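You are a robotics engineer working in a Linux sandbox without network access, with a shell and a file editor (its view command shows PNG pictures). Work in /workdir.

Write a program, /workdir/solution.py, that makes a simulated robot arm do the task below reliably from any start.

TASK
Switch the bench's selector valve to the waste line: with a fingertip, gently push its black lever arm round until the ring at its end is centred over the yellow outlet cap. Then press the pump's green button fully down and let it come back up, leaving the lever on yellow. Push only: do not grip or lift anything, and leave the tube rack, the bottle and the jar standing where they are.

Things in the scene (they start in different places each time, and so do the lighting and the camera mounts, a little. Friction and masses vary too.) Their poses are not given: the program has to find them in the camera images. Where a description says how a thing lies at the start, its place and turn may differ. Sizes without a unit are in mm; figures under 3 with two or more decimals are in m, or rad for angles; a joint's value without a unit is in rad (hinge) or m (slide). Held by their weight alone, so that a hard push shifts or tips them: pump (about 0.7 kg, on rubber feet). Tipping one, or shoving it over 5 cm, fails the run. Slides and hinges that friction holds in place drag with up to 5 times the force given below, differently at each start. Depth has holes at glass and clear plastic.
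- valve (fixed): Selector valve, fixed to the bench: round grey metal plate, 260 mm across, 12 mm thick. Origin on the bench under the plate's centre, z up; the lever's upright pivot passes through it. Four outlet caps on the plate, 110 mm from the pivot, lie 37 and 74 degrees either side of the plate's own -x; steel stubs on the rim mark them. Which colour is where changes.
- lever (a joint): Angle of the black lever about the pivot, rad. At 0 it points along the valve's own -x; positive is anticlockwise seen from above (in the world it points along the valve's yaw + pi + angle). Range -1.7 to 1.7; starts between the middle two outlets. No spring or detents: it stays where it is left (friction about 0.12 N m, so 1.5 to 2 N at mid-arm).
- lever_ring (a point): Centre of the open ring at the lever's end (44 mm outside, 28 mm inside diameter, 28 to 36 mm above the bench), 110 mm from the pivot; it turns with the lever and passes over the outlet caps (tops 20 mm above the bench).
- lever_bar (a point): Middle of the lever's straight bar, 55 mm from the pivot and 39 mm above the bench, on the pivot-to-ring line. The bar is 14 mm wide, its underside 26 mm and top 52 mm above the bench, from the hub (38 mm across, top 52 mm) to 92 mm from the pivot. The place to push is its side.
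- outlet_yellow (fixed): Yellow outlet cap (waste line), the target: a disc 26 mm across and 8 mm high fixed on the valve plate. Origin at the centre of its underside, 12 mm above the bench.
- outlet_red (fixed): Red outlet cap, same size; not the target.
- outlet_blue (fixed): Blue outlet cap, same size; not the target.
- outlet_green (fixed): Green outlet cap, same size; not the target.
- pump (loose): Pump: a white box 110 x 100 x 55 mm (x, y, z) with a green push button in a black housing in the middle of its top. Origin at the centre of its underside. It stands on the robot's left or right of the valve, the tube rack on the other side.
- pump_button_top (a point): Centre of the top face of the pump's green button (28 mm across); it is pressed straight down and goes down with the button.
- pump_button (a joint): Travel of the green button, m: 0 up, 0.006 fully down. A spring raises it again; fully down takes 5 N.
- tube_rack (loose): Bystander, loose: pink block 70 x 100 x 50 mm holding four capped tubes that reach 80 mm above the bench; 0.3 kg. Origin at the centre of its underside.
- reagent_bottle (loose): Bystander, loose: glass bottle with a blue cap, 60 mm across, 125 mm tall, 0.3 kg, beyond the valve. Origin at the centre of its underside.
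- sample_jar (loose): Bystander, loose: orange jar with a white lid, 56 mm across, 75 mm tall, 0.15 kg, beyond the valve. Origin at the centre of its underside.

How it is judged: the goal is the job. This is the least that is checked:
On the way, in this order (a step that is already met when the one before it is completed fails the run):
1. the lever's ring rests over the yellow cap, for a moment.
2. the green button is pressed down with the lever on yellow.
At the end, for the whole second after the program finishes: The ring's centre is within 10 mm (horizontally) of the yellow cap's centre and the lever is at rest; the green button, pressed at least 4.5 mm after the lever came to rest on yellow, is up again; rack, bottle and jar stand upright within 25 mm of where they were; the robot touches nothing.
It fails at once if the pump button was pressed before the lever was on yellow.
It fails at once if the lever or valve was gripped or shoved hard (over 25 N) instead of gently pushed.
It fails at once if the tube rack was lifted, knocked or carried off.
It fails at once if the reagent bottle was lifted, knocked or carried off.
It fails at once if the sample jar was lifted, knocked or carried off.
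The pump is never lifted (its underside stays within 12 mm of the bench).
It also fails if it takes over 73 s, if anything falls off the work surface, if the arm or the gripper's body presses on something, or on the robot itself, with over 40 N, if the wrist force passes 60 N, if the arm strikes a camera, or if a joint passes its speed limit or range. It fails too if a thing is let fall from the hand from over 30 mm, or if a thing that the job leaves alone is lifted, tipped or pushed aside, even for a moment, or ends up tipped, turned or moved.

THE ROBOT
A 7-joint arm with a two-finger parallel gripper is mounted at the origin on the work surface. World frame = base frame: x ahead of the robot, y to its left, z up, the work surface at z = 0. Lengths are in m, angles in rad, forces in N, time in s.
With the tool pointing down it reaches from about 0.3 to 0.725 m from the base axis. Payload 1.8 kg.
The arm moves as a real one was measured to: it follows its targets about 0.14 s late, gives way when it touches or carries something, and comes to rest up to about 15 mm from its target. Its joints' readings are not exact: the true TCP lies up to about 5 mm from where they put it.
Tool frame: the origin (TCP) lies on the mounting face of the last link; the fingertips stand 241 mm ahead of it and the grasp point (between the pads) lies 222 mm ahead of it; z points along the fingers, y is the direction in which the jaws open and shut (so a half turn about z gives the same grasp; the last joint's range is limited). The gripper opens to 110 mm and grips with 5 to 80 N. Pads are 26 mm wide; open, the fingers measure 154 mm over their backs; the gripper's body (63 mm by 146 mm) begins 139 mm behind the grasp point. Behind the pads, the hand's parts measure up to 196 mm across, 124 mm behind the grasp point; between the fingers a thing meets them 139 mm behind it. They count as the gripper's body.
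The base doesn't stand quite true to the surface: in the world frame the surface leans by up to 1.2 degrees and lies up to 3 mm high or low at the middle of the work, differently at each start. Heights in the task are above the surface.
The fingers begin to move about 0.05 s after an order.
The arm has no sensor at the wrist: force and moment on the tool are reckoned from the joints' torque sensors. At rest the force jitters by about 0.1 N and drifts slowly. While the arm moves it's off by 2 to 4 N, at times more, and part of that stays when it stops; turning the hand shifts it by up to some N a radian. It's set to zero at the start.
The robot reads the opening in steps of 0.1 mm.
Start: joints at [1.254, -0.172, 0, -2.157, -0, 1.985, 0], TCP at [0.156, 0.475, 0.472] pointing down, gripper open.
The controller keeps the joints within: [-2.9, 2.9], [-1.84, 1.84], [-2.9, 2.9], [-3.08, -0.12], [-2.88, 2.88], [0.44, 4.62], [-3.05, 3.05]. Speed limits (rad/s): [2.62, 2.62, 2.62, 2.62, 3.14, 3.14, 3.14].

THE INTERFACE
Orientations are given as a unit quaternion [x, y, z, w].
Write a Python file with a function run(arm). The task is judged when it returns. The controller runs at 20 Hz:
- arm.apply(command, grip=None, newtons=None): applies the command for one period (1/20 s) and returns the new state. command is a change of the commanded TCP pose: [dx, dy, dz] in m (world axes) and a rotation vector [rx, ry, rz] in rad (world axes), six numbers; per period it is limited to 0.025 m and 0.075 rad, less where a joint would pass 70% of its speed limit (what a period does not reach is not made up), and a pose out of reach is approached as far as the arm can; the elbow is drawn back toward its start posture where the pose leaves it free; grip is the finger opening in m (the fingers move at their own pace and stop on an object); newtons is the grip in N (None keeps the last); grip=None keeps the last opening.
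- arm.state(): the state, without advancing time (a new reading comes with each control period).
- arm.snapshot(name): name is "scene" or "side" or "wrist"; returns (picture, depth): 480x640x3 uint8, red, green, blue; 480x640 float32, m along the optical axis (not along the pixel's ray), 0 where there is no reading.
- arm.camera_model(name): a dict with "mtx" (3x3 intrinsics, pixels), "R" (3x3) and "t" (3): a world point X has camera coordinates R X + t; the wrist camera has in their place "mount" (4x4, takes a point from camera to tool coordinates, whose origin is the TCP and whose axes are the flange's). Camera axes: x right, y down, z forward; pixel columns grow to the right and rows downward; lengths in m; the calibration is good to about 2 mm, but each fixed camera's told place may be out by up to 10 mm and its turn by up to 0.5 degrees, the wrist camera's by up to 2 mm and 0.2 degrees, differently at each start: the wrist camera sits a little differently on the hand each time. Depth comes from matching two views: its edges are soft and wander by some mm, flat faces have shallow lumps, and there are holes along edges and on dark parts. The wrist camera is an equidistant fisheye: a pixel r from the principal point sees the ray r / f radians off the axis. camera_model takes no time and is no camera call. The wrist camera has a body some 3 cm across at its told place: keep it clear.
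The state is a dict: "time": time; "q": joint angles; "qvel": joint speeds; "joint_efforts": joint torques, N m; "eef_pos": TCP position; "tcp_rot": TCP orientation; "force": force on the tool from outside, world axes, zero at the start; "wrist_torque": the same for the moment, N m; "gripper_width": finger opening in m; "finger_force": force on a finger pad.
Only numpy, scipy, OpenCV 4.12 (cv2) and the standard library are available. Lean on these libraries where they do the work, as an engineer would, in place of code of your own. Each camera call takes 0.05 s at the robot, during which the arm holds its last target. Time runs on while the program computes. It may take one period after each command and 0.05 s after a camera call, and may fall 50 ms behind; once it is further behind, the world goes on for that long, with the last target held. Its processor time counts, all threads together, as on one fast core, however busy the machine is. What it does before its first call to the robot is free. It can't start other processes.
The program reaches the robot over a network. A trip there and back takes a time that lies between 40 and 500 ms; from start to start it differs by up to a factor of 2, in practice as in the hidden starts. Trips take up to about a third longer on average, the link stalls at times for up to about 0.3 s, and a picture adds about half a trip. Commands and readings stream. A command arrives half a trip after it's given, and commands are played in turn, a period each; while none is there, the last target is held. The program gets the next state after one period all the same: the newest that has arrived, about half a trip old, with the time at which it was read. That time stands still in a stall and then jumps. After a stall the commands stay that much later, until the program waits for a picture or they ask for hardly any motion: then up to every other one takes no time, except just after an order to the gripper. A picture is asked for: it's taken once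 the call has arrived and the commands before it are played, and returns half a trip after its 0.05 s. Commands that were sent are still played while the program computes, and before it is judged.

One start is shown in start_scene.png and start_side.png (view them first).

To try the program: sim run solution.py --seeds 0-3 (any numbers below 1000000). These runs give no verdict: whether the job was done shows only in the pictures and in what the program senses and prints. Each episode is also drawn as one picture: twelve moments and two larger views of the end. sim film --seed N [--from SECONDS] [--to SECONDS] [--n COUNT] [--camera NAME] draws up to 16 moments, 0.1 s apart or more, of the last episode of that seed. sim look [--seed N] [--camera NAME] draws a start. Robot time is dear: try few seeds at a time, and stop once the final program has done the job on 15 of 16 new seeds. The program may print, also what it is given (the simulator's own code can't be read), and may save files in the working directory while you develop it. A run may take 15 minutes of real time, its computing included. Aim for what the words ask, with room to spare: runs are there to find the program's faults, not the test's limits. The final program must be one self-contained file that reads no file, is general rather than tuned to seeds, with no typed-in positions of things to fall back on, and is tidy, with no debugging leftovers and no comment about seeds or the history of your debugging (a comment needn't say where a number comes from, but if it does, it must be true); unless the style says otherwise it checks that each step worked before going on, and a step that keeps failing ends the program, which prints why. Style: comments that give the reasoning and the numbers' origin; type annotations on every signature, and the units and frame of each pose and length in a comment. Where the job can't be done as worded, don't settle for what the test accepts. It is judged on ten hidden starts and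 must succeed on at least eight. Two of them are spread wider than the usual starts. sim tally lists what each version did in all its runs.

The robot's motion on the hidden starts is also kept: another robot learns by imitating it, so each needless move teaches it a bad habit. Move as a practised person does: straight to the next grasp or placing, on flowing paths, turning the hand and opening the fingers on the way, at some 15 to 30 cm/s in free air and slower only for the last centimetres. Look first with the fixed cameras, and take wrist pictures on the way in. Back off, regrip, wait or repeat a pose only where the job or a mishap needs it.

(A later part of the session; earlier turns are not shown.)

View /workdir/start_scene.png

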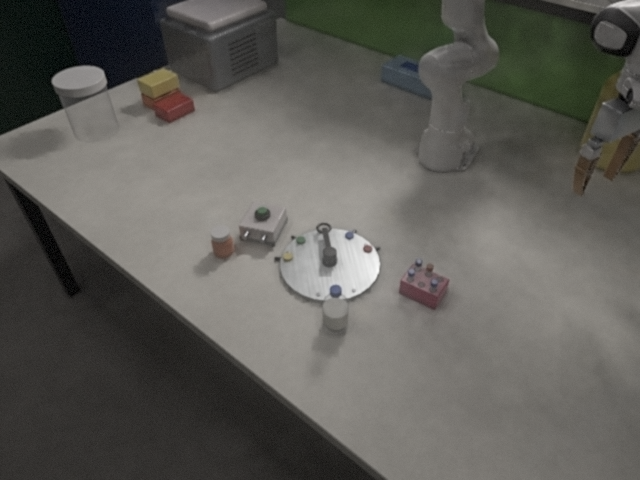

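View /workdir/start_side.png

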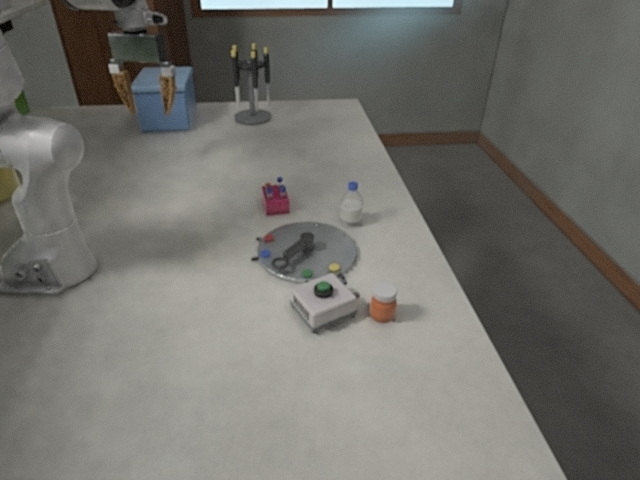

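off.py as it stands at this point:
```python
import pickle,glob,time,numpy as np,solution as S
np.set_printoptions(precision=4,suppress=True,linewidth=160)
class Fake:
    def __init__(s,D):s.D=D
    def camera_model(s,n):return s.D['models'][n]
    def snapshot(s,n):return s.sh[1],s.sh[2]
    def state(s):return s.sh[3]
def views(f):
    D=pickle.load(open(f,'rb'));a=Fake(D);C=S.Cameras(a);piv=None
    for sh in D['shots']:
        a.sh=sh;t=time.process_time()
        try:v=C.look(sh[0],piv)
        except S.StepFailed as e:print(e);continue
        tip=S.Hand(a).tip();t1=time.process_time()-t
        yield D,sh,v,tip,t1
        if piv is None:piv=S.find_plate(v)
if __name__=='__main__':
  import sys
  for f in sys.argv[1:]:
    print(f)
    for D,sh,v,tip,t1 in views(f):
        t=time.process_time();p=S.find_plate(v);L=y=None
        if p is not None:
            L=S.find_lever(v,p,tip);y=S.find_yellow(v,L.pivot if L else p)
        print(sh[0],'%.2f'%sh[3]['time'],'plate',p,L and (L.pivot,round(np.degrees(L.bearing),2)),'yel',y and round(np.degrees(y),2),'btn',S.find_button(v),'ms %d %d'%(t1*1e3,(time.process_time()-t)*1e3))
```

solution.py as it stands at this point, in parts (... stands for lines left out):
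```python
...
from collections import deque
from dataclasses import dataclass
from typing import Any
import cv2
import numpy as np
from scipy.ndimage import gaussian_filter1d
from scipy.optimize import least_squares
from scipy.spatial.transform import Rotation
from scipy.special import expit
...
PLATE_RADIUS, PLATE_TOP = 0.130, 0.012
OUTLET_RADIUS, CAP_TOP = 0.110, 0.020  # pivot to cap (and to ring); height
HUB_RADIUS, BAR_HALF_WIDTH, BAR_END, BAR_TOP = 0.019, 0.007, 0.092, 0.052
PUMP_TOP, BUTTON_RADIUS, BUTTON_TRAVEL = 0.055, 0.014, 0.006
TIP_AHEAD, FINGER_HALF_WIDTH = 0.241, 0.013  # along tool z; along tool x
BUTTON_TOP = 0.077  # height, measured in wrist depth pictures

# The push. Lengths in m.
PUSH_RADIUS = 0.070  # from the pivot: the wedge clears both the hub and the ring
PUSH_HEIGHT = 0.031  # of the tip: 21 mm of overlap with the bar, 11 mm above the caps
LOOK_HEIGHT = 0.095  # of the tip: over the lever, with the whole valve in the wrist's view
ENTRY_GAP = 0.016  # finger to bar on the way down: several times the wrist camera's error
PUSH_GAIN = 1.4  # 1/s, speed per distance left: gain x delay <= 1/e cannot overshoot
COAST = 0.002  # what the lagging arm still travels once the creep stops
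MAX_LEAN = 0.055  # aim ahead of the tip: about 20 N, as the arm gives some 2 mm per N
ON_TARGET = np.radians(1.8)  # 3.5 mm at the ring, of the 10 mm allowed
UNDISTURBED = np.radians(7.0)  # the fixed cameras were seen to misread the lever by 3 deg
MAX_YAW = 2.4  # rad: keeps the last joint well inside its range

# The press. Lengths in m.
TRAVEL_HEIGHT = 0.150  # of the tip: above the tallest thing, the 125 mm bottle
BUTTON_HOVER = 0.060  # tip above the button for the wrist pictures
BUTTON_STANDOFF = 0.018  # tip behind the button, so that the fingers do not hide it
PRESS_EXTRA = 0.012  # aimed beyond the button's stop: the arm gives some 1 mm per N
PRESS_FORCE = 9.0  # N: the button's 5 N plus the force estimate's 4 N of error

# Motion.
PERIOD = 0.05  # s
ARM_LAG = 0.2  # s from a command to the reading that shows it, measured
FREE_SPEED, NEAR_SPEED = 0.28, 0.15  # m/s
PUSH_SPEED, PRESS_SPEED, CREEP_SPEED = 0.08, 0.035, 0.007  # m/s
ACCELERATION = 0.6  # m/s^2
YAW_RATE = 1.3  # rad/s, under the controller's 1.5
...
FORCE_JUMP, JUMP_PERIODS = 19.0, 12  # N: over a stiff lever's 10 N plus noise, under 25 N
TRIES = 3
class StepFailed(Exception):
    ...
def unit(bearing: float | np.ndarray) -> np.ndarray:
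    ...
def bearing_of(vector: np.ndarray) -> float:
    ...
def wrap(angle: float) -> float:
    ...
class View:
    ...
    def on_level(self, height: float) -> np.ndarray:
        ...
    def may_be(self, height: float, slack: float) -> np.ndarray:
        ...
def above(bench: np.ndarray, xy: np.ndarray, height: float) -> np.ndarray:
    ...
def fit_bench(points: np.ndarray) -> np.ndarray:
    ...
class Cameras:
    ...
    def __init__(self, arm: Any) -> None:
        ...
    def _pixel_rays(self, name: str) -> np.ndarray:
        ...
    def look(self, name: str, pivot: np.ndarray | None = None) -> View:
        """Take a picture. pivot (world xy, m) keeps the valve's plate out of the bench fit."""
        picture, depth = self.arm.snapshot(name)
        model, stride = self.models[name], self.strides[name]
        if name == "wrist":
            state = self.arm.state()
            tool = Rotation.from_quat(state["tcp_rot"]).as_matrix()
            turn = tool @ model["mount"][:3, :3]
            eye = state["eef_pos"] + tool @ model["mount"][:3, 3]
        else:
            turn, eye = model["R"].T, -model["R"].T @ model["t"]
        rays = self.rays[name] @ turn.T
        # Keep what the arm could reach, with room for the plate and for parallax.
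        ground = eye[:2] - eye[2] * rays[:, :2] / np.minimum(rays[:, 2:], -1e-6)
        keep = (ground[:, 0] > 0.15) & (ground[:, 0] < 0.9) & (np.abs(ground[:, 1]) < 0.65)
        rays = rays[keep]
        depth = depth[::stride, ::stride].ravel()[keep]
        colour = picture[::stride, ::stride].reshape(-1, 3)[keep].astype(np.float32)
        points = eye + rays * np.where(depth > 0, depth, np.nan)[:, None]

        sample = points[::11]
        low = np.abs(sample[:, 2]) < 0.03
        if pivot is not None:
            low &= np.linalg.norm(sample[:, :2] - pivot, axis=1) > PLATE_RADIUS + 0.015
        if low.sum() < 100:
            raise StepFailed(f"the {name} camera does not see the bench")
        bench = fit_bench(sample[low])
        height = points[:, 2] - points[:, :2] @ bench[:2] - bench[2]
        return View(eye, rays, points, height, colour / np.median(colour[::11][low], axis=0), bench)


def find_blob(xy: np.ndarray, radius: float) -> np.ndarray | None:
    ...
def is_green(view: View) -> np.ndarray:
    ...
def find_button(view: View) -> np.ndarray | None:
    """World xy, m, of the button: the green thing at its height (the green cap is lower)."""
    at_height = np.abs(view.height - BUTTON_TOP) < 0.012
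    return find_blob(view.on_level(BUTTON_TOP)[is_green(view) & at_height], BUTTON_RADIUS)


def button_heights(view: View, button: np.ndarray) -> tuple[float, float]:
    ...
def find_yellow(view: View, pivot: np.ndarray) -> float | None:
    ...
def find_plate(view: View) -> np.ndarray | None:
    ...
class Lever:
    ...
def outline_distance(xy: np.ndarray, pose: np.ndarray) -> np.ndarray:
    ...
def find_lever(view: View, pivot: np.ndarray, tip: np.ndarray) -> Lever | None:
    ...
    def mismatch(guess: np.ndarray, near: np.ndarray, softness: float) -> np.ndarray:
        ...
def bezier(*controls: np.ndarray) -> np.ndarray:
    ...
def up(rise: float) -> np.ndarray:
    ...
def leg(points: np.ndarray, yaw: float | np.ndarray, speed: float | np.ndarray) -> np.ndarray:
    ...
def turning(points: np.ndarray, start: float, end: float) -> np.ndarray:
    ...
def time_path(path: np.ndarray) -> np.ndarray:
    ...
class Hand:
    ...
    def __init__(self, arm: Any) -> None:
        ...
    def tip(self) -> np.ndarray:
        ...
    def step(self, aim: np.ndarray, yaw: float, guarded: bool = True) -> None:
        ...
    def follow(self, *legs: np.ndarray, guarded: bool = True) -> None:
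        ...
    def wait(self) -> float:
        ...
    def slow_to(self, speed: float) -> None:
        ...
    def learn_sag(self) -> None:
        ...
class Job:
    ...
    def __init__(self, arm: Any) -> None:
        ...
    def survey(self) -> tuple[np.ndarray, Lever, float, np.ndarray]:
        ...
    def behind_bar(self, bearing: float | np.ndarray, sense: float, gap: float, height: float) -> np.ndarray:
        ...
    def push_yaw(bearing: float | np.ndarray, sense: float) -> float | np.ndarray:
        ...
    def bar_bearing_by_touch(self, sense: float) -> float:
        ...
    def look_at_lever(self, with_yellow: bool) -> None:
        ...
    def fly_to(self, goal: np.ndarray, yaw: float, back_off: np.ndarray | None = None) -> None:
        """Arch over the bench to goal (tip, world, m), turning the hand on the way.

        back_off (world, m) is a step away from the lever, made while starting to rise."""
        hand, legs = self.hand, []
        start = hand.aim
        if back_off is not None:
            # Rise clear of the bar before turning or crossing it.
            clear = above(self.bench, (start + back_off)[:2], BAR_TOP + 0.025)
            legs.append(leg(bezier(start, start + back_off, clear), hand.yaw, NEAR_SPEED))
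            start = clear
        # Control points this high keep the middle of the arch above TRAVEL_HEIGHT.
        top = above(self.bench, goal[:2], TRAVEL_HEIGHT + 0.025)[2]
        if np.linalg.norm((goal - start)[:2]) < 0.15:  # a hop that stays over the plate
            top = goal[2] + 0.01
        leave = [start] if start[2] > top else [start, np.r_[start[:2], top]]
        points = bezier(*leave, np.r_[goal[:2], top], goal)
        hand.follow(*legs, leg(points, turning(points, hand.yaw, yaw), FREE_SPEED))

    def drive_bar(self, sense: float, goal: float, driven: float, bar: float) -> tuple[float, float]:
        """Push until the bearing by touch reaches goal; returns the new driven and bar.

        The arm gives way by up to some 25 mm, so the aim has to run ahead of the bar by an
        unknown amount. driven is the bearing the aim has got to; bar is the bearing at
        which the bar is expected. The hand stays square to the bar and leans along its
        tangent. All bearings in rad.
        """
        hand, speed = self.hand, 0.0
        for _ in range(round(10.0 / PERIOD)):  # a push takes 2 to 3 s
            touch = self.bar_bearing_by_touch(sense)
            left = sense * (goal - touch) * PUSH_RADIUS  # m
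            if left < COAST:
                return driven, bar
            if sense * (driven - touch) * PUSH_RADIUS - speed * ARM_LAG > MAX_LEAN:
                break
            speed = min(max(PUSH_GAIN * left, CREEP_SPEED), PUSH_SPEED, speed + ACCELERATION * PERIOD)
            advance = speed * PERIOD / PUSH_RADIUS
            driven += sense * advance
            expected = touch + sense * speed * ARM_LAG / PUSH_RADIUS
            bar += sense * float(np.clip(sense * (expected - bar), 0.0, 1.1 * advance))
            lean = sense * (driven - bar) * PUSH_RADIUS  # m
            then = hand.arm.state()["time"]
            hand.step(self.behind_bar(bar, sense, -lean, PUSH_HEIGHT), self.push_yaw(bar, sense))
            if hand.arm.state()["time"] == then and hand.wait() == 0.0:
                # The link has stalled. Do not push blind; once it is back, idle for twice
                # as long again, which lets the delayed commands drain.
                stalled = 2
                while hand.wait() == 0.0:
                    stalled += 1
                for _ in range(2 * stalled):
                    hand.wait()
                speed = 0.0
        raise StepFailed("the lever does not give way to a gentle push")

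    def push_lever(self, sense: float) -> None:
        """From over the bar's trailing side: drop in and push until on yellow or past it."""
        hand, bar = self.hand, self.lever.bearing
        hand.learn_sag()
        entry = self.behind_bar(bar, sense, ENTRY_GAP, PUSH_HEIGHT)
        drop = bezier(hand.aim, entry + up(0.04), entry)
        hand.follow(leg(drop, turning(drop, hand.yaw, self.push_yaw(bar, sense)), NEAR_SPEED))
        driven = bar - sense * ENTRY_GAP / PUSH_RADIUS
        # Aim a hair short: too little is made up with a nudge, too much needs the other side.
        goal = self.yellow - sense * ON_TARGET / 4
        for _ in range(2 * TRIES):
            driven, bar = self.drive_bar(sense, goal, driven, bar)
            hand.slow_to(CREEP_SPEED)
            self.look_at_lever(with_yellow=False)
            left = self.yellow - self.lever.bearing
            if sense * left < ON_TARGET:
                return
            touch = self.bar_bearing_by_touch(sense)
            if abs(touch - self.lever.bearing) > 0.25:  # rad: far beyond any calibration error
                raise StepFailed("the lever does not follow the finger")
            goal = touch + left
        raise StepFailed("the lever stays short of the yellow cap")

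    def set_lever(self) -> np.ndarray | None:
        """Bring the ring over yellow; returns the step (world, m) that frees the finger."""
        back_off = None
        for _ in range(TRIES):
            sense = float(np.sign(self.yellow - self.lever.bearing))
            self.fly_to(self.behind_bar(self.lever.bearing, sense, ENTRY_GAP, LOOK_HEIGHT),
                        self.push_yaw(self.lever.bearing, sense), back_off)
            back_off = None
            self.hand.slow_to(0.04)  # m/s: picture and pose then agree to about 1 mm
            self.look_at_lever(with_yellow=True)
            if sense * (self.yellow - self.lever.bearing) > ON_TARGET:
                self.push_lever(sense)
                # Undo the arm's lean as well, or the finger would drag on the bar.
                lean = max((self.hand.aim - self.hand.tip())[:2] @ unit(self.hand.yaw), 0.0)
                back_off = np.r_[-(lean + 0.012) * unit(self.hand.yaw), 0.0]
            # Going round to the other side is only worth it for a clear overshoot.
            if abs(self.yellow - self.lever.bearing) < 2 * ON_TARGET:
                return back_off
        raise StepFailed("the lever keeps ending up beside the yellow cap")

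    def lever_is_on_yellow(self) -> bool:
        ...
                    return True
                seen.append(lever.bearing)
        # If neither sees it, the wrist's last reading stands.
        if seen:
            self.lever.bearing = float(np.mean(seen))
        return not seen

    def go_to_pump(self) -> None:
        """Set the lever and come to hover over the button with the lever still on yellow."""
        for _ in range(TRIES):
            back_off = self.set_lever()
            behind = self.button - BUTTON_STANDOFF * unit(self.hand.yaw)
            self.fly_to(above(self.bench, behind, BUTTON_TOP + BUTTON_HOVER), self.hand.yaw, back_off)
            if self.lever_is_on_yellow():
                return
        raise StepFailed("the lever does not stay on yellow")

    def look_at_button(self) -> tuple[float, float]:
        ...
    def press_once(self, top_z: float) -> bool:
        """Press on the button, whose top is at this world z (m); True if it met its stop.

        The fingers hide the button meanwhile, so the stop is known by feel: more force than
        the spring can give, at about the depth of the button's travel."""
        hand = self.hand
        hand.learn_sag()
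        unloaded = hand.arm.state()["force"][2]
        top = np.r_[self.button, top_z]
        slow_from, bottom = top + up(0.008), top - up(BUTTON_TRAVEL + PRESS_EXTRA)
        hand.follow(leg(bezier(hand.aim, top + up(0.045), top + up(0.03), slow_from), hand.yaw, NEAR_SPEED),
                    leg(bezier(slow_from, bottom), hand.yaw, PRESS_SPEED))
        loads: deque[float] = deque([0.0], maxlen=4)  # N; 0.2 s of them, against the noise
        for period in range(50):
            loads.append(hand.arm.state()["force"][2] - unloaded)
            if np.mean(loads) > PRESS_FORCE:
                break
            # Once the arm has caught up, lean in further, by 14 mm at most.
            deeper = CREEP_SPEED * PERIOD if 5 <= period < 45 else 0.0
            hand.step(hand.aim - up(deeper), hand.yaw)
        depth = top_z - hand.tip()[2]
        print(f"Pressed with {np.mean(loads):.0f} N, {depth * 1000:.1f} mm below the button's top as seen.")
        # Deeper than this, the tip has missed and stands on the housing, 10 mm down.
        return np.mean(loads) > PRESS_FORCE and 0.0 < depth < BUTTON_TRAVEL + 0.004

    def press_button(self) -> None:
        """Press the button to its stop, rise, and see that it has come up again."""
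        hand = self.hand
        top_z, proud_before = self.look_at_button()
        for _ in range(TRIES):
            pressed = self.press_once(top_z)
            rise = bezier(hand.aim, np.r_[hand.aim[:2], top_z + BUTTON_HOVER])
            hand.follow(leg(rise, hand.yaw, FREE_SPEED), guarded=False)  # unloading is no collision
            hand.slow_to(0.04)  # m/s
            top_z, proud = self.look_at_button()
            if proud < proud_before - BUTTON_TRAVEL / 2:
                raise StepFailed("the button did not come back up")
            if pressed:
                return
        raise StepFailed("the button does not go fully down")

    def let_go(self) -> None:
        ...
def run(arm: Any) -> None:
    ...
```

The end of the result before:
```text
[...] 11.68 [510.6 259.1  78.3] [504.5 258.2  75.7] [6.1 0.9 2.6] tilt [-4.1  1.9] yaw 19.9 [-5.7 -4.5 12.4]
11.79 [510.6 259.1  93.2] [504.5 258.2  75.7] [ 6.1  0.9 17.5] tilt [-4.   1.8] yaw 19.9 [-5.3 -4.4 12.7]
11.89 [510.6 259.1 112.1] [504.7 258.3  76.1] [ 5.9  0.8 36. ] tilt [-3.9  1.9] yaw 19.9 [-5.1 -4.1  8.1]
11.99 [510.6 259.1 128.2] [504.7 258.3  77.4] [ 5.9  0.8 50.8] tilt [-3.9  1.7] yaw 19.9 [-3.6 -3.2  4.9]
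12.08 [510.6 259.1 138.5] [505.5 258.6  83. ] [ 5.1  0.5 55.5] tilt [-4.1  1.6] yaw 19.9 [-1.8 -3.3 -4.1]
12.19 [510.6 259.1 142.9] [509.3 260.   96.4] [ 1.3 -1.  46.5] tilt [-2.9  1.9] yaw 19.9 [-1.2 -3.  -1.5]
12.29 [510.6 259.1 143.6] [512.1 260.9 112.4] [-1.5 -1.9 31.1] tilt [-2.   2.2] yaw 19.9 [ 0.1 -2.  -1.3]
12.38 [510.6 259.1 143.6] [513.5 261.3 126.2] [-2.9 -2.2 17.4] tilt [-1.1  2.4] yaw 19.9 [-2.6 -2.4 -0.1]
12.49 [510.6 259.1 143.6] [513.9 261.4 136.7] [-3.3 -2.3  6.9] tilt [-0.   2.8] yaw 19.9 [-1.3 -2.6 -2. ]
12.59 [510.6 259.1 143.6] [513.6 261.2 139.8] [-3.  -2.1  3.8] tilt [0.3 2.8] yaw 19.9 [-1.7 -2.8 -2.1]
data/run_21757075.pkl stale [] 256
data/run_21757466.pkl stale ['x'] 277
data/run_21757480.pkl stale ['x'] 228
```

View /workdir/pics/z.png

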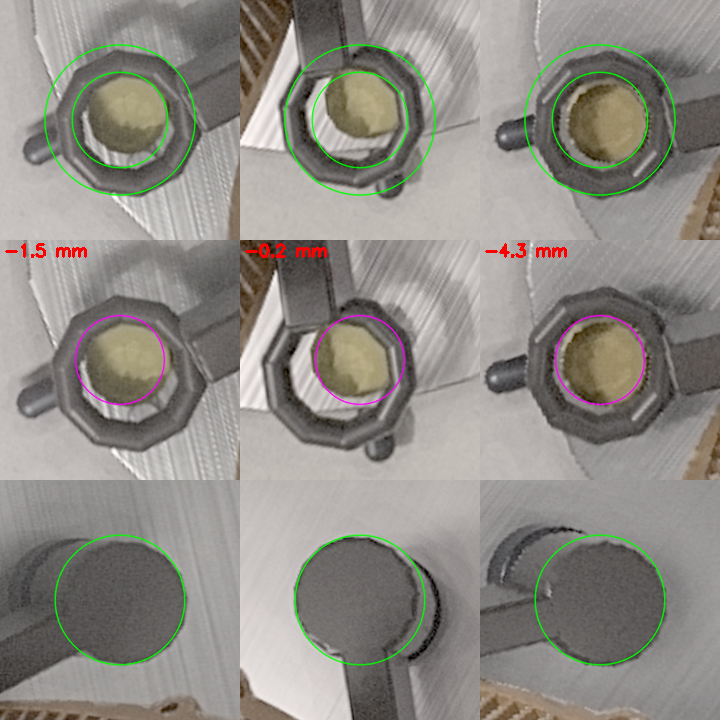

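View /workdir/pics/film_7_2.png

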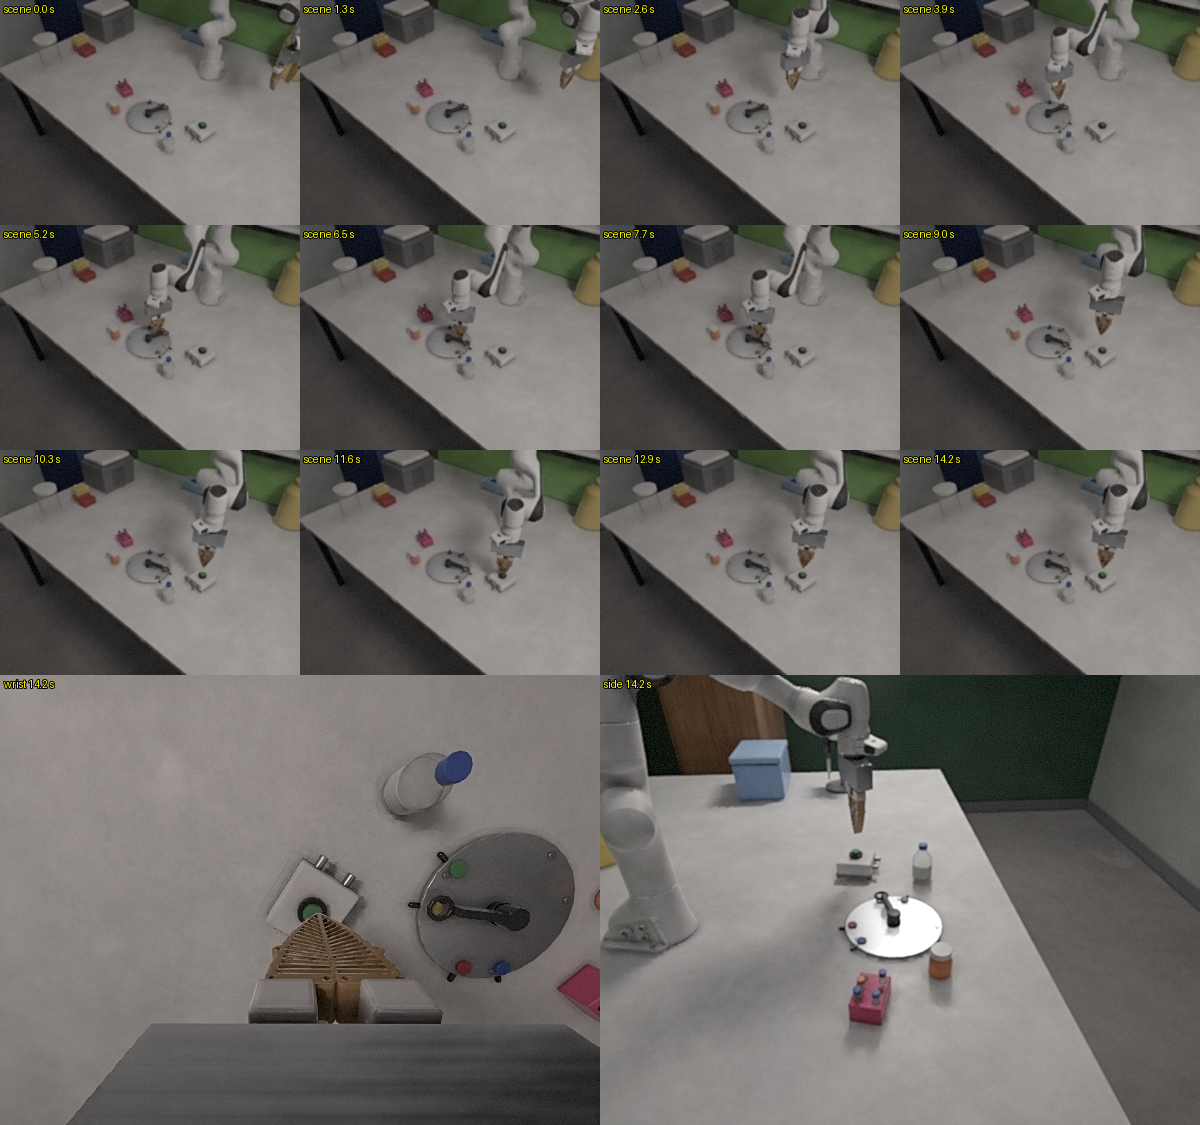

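```bash
cd /workdir; cat > ed.py <<'E'
s=open('solution.py').read()
def rep(a,b):
    global s
    assert s.count(a)==1,a
    s=s.replace(a,b)
def between(a,b,new):
    global s
    i=s.index(a);j=s.index(b,i) if b else len(s);s=s[:i]+new+s[j:]
rep("COAST = 0.002 ","GLANCE_AT = 0.011  # left to go: covers the coasting and the touch's 4 mm of error\nCOAST = 0.002 ")
rep("PRESS_EXTRA = 0.012  # aimed beyond the button's stop: the arm gives some 1 mm per N","PRESS_EXTRA = 0.008  # aimed beyond the button's stop: the arm gives 1 to 1.5 mm per N")
rep("np.abs(ground[:, 1]) < 0.65","np.abs(ground[:, 1]) < 0.75")
rep('''    return find_blob(view.on_level(BUTTON_TOP)[is_green(view) & at_height], BUTTON_RADIUS)''',
'''    xy = view.on_level(BUTTON_TOP)[is_green(view) & at_height]
    return find_blob(xy[np.linalg.norm(xy, axis=1) < 0.8], BUTTON_RADIUS)  # m: in reach''')
rep('''    def drive_bar(self, sense: float, goal: float, driven: float, bar: float) -> tuple[float, float]:
        """Push until the bearing by touch reaches goal; returns the new driven and bar.
''','''    def drive_bar(self, sense: float, goal: float, within: float, driven: float,
                  bar: float) -> tuple[float, float]:
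        """Push until the bearing by touch is within (m) of goal; returns driven and bar.
''')
rep("if left < COAST:","if left < within:")
between("        # Aim a hair short","    def set_lever",'''        driven, bar = self.drive_bar(sense, self.yellow, GLANCE_AT, driven, bar)
        # A push cannot be undone from the same side, so the first picture is taken while
        # the arm still coasts: it tells how far the bearing by touch is from the truth.
        for finishing in range(2 * TRIES):
            self.look_at_lever(with_yellow=False)
            left = self.yellow - self.lever.bearing
            if finishing and sense * left < ON_TARGET:
                return
            touch = self.bar_bearing_by_touch(sense)
            if sense * (touch - self.lever.bearing) > 0.25:  # rad: beyond any such error
                raise StepFailed("the lever does not follow the finger")
            driven, bar = self.drive_bar(sense, touch + left, COAST, driven, bar)
            hand.slow_to(CREEP_SPEED)
        raise StepFailed("the lever stays short of the yellow cap")

''')
rep("bezier(start, start + back_off, clear)","bezier(start, start + back_off, start + back_off, clear)")
rep("# Rise clear of the bar before turning or crossing it.","# Leave the bar first, and rise clear of it before turning or crossing it.")
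rep("(lean + 0.012)","(lean + ENTRY_GAP)")
rep('''            behind = self.button - BUTTON_STANDOFF * unit(self.hand.yaw)
            self.fly_to(above(self.bench, behind, BUTTON_TOP + BUTTON_HOVER), self.hand.yaw, back_off)''','''            self.fly_to(self.button_lookout(), self.hand.yaw, back_off)''')
rep('''    def go_to_pump''','''    def button_lookout(self) -> np.ndarray:
        """Tip position, world, m, from which the wrist camera sees the whole button."""
        behind = self.button - BUTTON_STANDOFF * unit(self.hand.yaw)
        return above(self.bench, behind, BUTTON_TOP + BUTTON_HOVER)

    def go_to_pump''')
between("        loads: deque","        depth =",'''        # Lean in until the force is there: by 1 mm a period and 20 mm at most, then hold.
        loads: deque[float] = deque([0.0], maxlen=3)  # N, averaged against the noise
        for period in range(30):
            hand.step(hand.aim - up(0.001 if period < 20 else 0.0), hand.yaw)
            loads.append(hand.arm.state()["force"][2] - unloaded)
            if np.mean(loads) > PRESS_FORCE:
                break
''')
rep("rise = bezier(hand.aim, np.r_[hand.aim[:2], top_z + BUTTON_HOVER])","straight_up = hand.aim + up(BUTTON_HOVER)  # so as not to drag the pump\n            rise = bezier(hand.aim, straight_up, straight_up, self.button_lookout())")
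open('solution.py','w').write(s)
E
python3 ed.py; mv data/run_* old; cat solution.py rec.txt > dev.py; sim run dev.py --seeds 2-6
cat > marg.py <<'E'
import sys,numpy as np,solution as S
from off import *
for f in sys.argv[1:]:
    print(f);piv=None;yb=None
    for D,sh,v,tip,_ in views(f):
        if piv is None:piv=S.find_plate(v)
        L=S.find_lever(v,piv,tip); r,g,b=v.colour.T;o='%-5s %5.2f lever %s'%(sh[0],sh[3]['time'],L and '%.1f'%np.degrees(L.bearing))
        if L and sh[3]['time']<5:
            y=S.find_yellow(v,L.pivot)
            if y:
                m=np.linalg.norm(v.on_level(.02)-L.pivot-.11*S.unit(y),axis=1)<.009
                o+=' yel %.1f n%d ratio %.2f g/r %.2f'%(np.degrees(y),m.sum(),np.median(np.minimum(r,g)[m]/b[m]),np.median(g[m]/r[m]))
            else:o+=' NO YELLOW'
        c=S.find_button(v)
        if c is not None:
            m=np.linalg.norm(v.on_level(.077)-c,axis=1)<.009;o+=' btn ratio %.2f'%np.median(g[m]/np.maximum(r,b)[m])
        print('  ',o)
E
python3 marg.py data/run_*; python3 ov.py data/run_*
```

View /workdir/pics/z.png

```text
seed 2: ran (14.52 s, 0.35 s of it while the program computed)
  peaks (forces smoothed over 0.04 s; joint_speed as a share of its limit): {'wrist_N': 10.95, 'joint_speed': 0.31}
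  printed:
    0.60 survey piv [ 0.597  -0.0343] lever 156.5 yellow 106.6 btn [0.5041 0.2589] tip [0.1564 0.4751 0.2313] aim-tip [-0. -0.  0.]
    3.98 look_at_lever piv [ 0.598  -0.0427] lever 155.93 yellow 105.15 tip [ 0.5124 -0.0391  0.0832] aim-tip [ 6.  -0.2  3.7]
    6.60 look_at_lever piv [ 0.598  -0.0427] lever 108.89 yellow 105.15 tip [0.5556 0.0139 0.0336] aim-tip [18.6  9.4 -1.3]
    7.31 look_at_lever piv [ 0.598  -0.0427] lever 104.27 yellow 105.15 tip [0.56   0.0167 0.0336] aim-tip [16.2  7.3 -1.2]
    9.87 look_at_button (array([0.5039, 0.2598]), array([0.0807, 0.0216])) tip [0.4861 0.2522 0.1423] aim-tip [ 1.2  0.2 -0.5]
    Pressed with 9 N, 4.8 mm below the button's top as seen.
    13.19 look_at_button (array([0.5026, 0.2594]), array([0.0788, 0.0217])) tip [0.5003 0.2562 0.1427] aim-tip [-13.2  -3.   -0.9]
    Done: the ring is 1.7 mm from the yellow cap's centre and the button is up again.
    data/run_21770440.pkl
seed 3: ran (15.8 s, 0.38 s of it while the program computed)
  peaks (forces smoothed over 0.04 s; joint_speed as a share of its limit): {'wrist_N': 11.43, 'joint_speed': 0.28}
  printed:
    0.49 survey piv [ 0.6144 -0.1183] lever 185.4 yellow 230.4 btn [0.528  0.2388] tip [0.1564 0.4751 0.2313] aim-tip [0. 0. 0.]
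    4.02 look_at_lever piv [ 0.6123 -0.1219] lever 184.27 yellow 228.79 tip [ 0.535  -0.0892  0.0816] aim-tip [6.3 0.1 4.5]
    6.69 look_at_lever piv [ 0.6123 -0.1219] lever 222.71 yellow 228.79 tip [ 0.5488 -0.1539  0.0312] aim-tip [ 15.3 -19.   -2.2]
    7.79 look_at_lever piv [ 0.6123 -0.1219] lever 229.25 yellow 228.79 tip [ 0.5527 -0.1606  0.0313] aim-tip [ 15.4 -15.8  -2.1]
    10.88 look_at_button (array([0.5252, 0.2457]), array([0.0768, 0.0215])) tip [0.5147 0.2499 0.1396] aim-tip [ 0.2  1.2 -1.3]
    Pressed with 9 N, 6.0 mm below the button's top as seen.
    14.33 look_at_button (array([0.5247, 0.2453]), array([0.0762, 0.0215])) tip [0.5241 0.2574 0.1384] aim-tip [-12.    0.7  -0.2]
    Done: the ring is 0.9 mm from the yellow cap's centre and the button is up again.
    data/run_21770024.pkl
seed 4: ran (20.48 s, 0.34 s of it while the program computed)
  peaks (forces smoothed over 0.04 s; joint_speed as a share of its limit): {'wrist_N': 10.27, 'joint_speed': 0.41}
  printed:
    0.47 survey piv [0.5419 0.0576] lever 147.4 yellow 105.7 btn [0.5219 0.3319] tip [0.1564 0.4751 0.2313] aim-tip [-0.  0.  0.]
    3.48 look_at_lever piv [0.5471 0.0607] lever 148.83 yellow 105.83 tip [0.458  0.0644 0.1009] aim-tip [5.5 0.6 2.6]
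    6.16 look_at_lever piv [0.5471 0.0607] lever 100.87 yellow 105.83 tip [0.5127 0.1199 0.0387] aim-tip [15.3  9.9 -3. ]
    6.53 look_at_lever piv [0.5471 0.0607] lever 97.99 yellow 105.83 tip [0.515  0.121  0.0385] aim-tip [12.9  8.7 -2.9]
    10.00 look_at_lever piv [0.5455 0.0588] lever 98.11 yellow 105.83 tip [0.5755 0.1321 0.0996] aim-tip [-2.5  3.  -0.2]
    12.79 look_at_lever piv [0.5455 0.0588] lever 103.01 yellow 105.83 tip [0.552  0.1339 0.0307] aim-tip [-23.8  -7.    2.9]
    13.35 look_at_lever piv [0.5455 0.0588] lever 106.31 yellow 105.83 tip [0.5492 0.1337 0.0313] aim-tip [-23.4  -7.5   2.4]
    15.67 look_at_button (array([0.523 , 0.3407]), array([0.0812, 0.0215])) tip [0.5318 0.3467 0.1376] aim-tip [ 3.3 -2.6  2.6]
    Pressed with 9 N, 5.1 mm below the button's top as seen.
    19.14 look_at_button (array([0.5222, 0.3414]), array([0.0803, 0.0215])) tip [0.5433 0.3531 0.1428] aim-tip [-7.  -0.3 -2.7]
    Done: the ring is 0.9 mm from the yellow cap's centre and the button is up again.
    data/run_21770672.pkl
seed 5: ran (15.03 s, 0.44 s of it while the program computed)
  peaks (forces smoothed over 0.04 s; joint_speed as a share of its limit): {'wrist_N': 11.06, 'joint_speed': 0.34}
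  printed:
    0.49 survey piv [0.566  0.0231] lever 171.2 yellow 233.7 btn [ 0.5623 -0.3042] tip [0.1564 0.4751 0.2313] aim-tip [ 0. -0. -0.]
    3.96 look_at_lever piv [0.5661 0.0262] lever 169.67 yellow 230.93 tip [0.4976 0.0671 0.0957] aim-tip [4.6 2.3 3.4]
    6.71 look_at_lever piv [0.5661 0.0262] lever 222.99 yellow 230.93 tip [ 0.5052 -0.005   0.0301] aim-tip [  5.9 -12.6   0.1]
    7.89 look_at_lever piv [0.5661 0.0262] lever 230.53 yellow 230.93 tip [ 0.5094 -0.0135  0.0308] aim-tip [  7.3 -10.4  -0.6]
    10.47 look_at_button (array([ 0.5635, -0.3023]), array([0.0724, 0.0215])) tip [ 0.5481 -0.2896  0.1291] aim-tip [ 0.2 -3.3  0.9]
    Pressed with 9 N, 4.8 mm below the button's top as seen.
    13.65 look_at_button (array([ 0.562 , -0.3034]), array([0.0706, 0.0217])) tip [ 0.5632 -0.2909  0.1326] aim-tip [-13.7  -0.   -2.5]
    Done: the ring is 0.8 mm from the yellow cap's centre and the button is up again.
    data/run_21769658.pkl
seed 6: ran (14.73 s)
  peaks (forces smoothed over 0.04 s; joint_speed as a share of its limit): {'wrist_N': 11.81, 'joint_speed': 0.26}
  printed:
    0.26 survey piv [0.6726 0.0843] lever 183.6 yellow 157.6 btn [ 0.6084 -0.1683] tip [0.1564 0.4751 0.2313] aim-tip [0. 0. 0.]
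    3.95 look_at_lever piv [0.6689 0.0838] lever 183.59 yellow 156.75 tip [0.601  0.0447 0.0932] aim-tip [ 4.  -0.8  4.9]
    6.30 look_at_lever piv [0.6689 0.0838] lever 160.50 yellow 156.75 tip [0.5998 0.084  0.0343] aim-tip [ 1.  16.4  2. ]
    7.21 look_at_lever piv [0.6689 0.0838] lever 156.09 yellow 156.75 tip [0.5999 0.0896 0.0347] aim-tip [ 1.7 13.8  1.6]
    9.68 look_at_button (array([ 0.6048, -0.1675]), array([0.0816, 0.0215])) tip [ 0.5991 -0.1854  0.1395] aim-tip [ 3.4  0.1 -0.8]
    Pressed with 9 N, 6.5 mm below the button's top as seen.
    13.40 look_at_button (array([ 0.6033, -0.1684]), array([0.081 , 0.0216])) tip [ 0.6099 -0.1812  0.1395] aim-tip [-10.9  -3.3  -0.7]
    Done: the ring is 1.3 mm from the yellow cap's centre and the button is up again.
    data/run_21772118.pkl
seed 2 drawn, picture: /workdir/pics/film_12_2.png
seed 3 drawn, picture: /workdir/pics/film_12_3.png
seed 4 drawn, picture: /workdir/pics/film_12_4.png
seed 5 drawn, picture: /workdir/pics/film_12_5.png
seed 6 drawn, picture: /workdir/pics/film_12_6.png
5 run
data/run_21769658.pkl
   scene  0.23 lever 170.4 yel 230.8 n21 ratio 1.31 g/r 0.93 btn ratio 1.27
   side   0.43 lever 172.0 yel 233.0 n29 ratio 1.25 g/r 0.93 btn ratio 1.29
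   wrist  3.88 lever 169.7 yel 230.9 n105 ratio 1.51 g/r 0.89
   wrist  6.71 lever 223.0
   wrist  7.89 lever 230.5
   scene 10.28 lever 229.3 btn ratio 1.26
   wrist 10.42 lever 231.5 btn ratio 1.40
   wrist 13.65 lever 231.1 btn ratio 1.38
data/run_21770024.pkl
   scene  0.21 lever 184.8 yel 230.5 n19 ratio 1.31 g/r 0.90 btn ratio 1.30
   side   0.44 lever 186.0 yel 230.1 n38 ratio 1.42 g/r 0.89 btn ratio 1.38
   wrist  4.02 lever 184.3 yel 228.8 n110 ratio 1.47 g/r 0.88
   wrist  6.69 lever 222.7
   wrist  7.79 lever 229.3
   side  10.67 lever 228.3 btn ratio 1.37
   wrist 10.88 lever None btn ratio 1.40
   wrist 14.33 lever None btn ratio 1.41
data/run_21770440.pkl
   scene  0.31 lever 156.0 yel 108.2 n24 ratio 1.33 g/r 0.92 btn ratio 1.32
   side   0.55 lever 156.9 yel 105.1 n20 ratio 1.25 g/r 0.94 btn ratio 1.25
   wrist  3.98 lever 155.9 yel 105.2 n117 ratio 1.53 g/r 0.90
   wrist  6.60 lever 108.9
   wrist  7.31 lever 104.3
   side   9.62 lever 105.2 btn ratio 1.27
   wrist  9.87 lever 104.4 btn ratio 1.46
   wrist 13.19 lever 104.0 btn ratio 1.48
data/run_21770672.pkl
   scene  0.20 lever 144.3 NO YELLOW btn ratio 1.17
   side   0.42 lever 150.6 yel 106.1 n16 ratio 1.42 g/r 0.94 btn ratio 1.23
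   wrist  3.40 lever 148.8 yel 105.8 n109 ratio 1.47 g/r 0.92
   wrist  6.16 lever 100.9 btn ratio 1.40
   wrist  6.53 lever 98.0 btn ratio 1.40
   wrist 10.00 lever 98.1 btn ratio 1.39
   wrist 12.72 lever 103.0
   wrist 13.35 lever 106.3
   side  15.52 lever 106.1 btn ratio 1.25
   wrist 15.67 lever 106.7 btn ratio 1.41
   wrist 19.14 lever 106.8 btn ratio 1.41
data/run_21772118.pkl
   scene  0.11 lever 182.9 yel 158.0 n29 ratio 1.27 g/r 0.94 btn ratio 1.23
   side   0.26 lever 184.4 yel 154.1 n18 ratio 1.36 g/r 0.93 btn ratio 1.42
   wrist  3.95 lever 183.6 yel 156.7 n116 ratio 1.55 g/r 0.91
   wrist  6.30 lever 160.5
   wrist  7.21 lever 156.1
   scene  9.52 lever 158.5 btn ratio 1.24
   wrist  9.68 lever None btn ratio 1.42
   wrist 13.40 lever None btn ratio 1.41
data/run_21769658.pkl stale ['x'] 242
data/run_21770024.pkl stale ['x'] 252
data/run_21770440.pkl stale [] 229
data/run_21770672.pkl stale ['xxx', 'x'] 335
data/run_21772118.pkl stale ['xxxx', 'xxx'] 237
```

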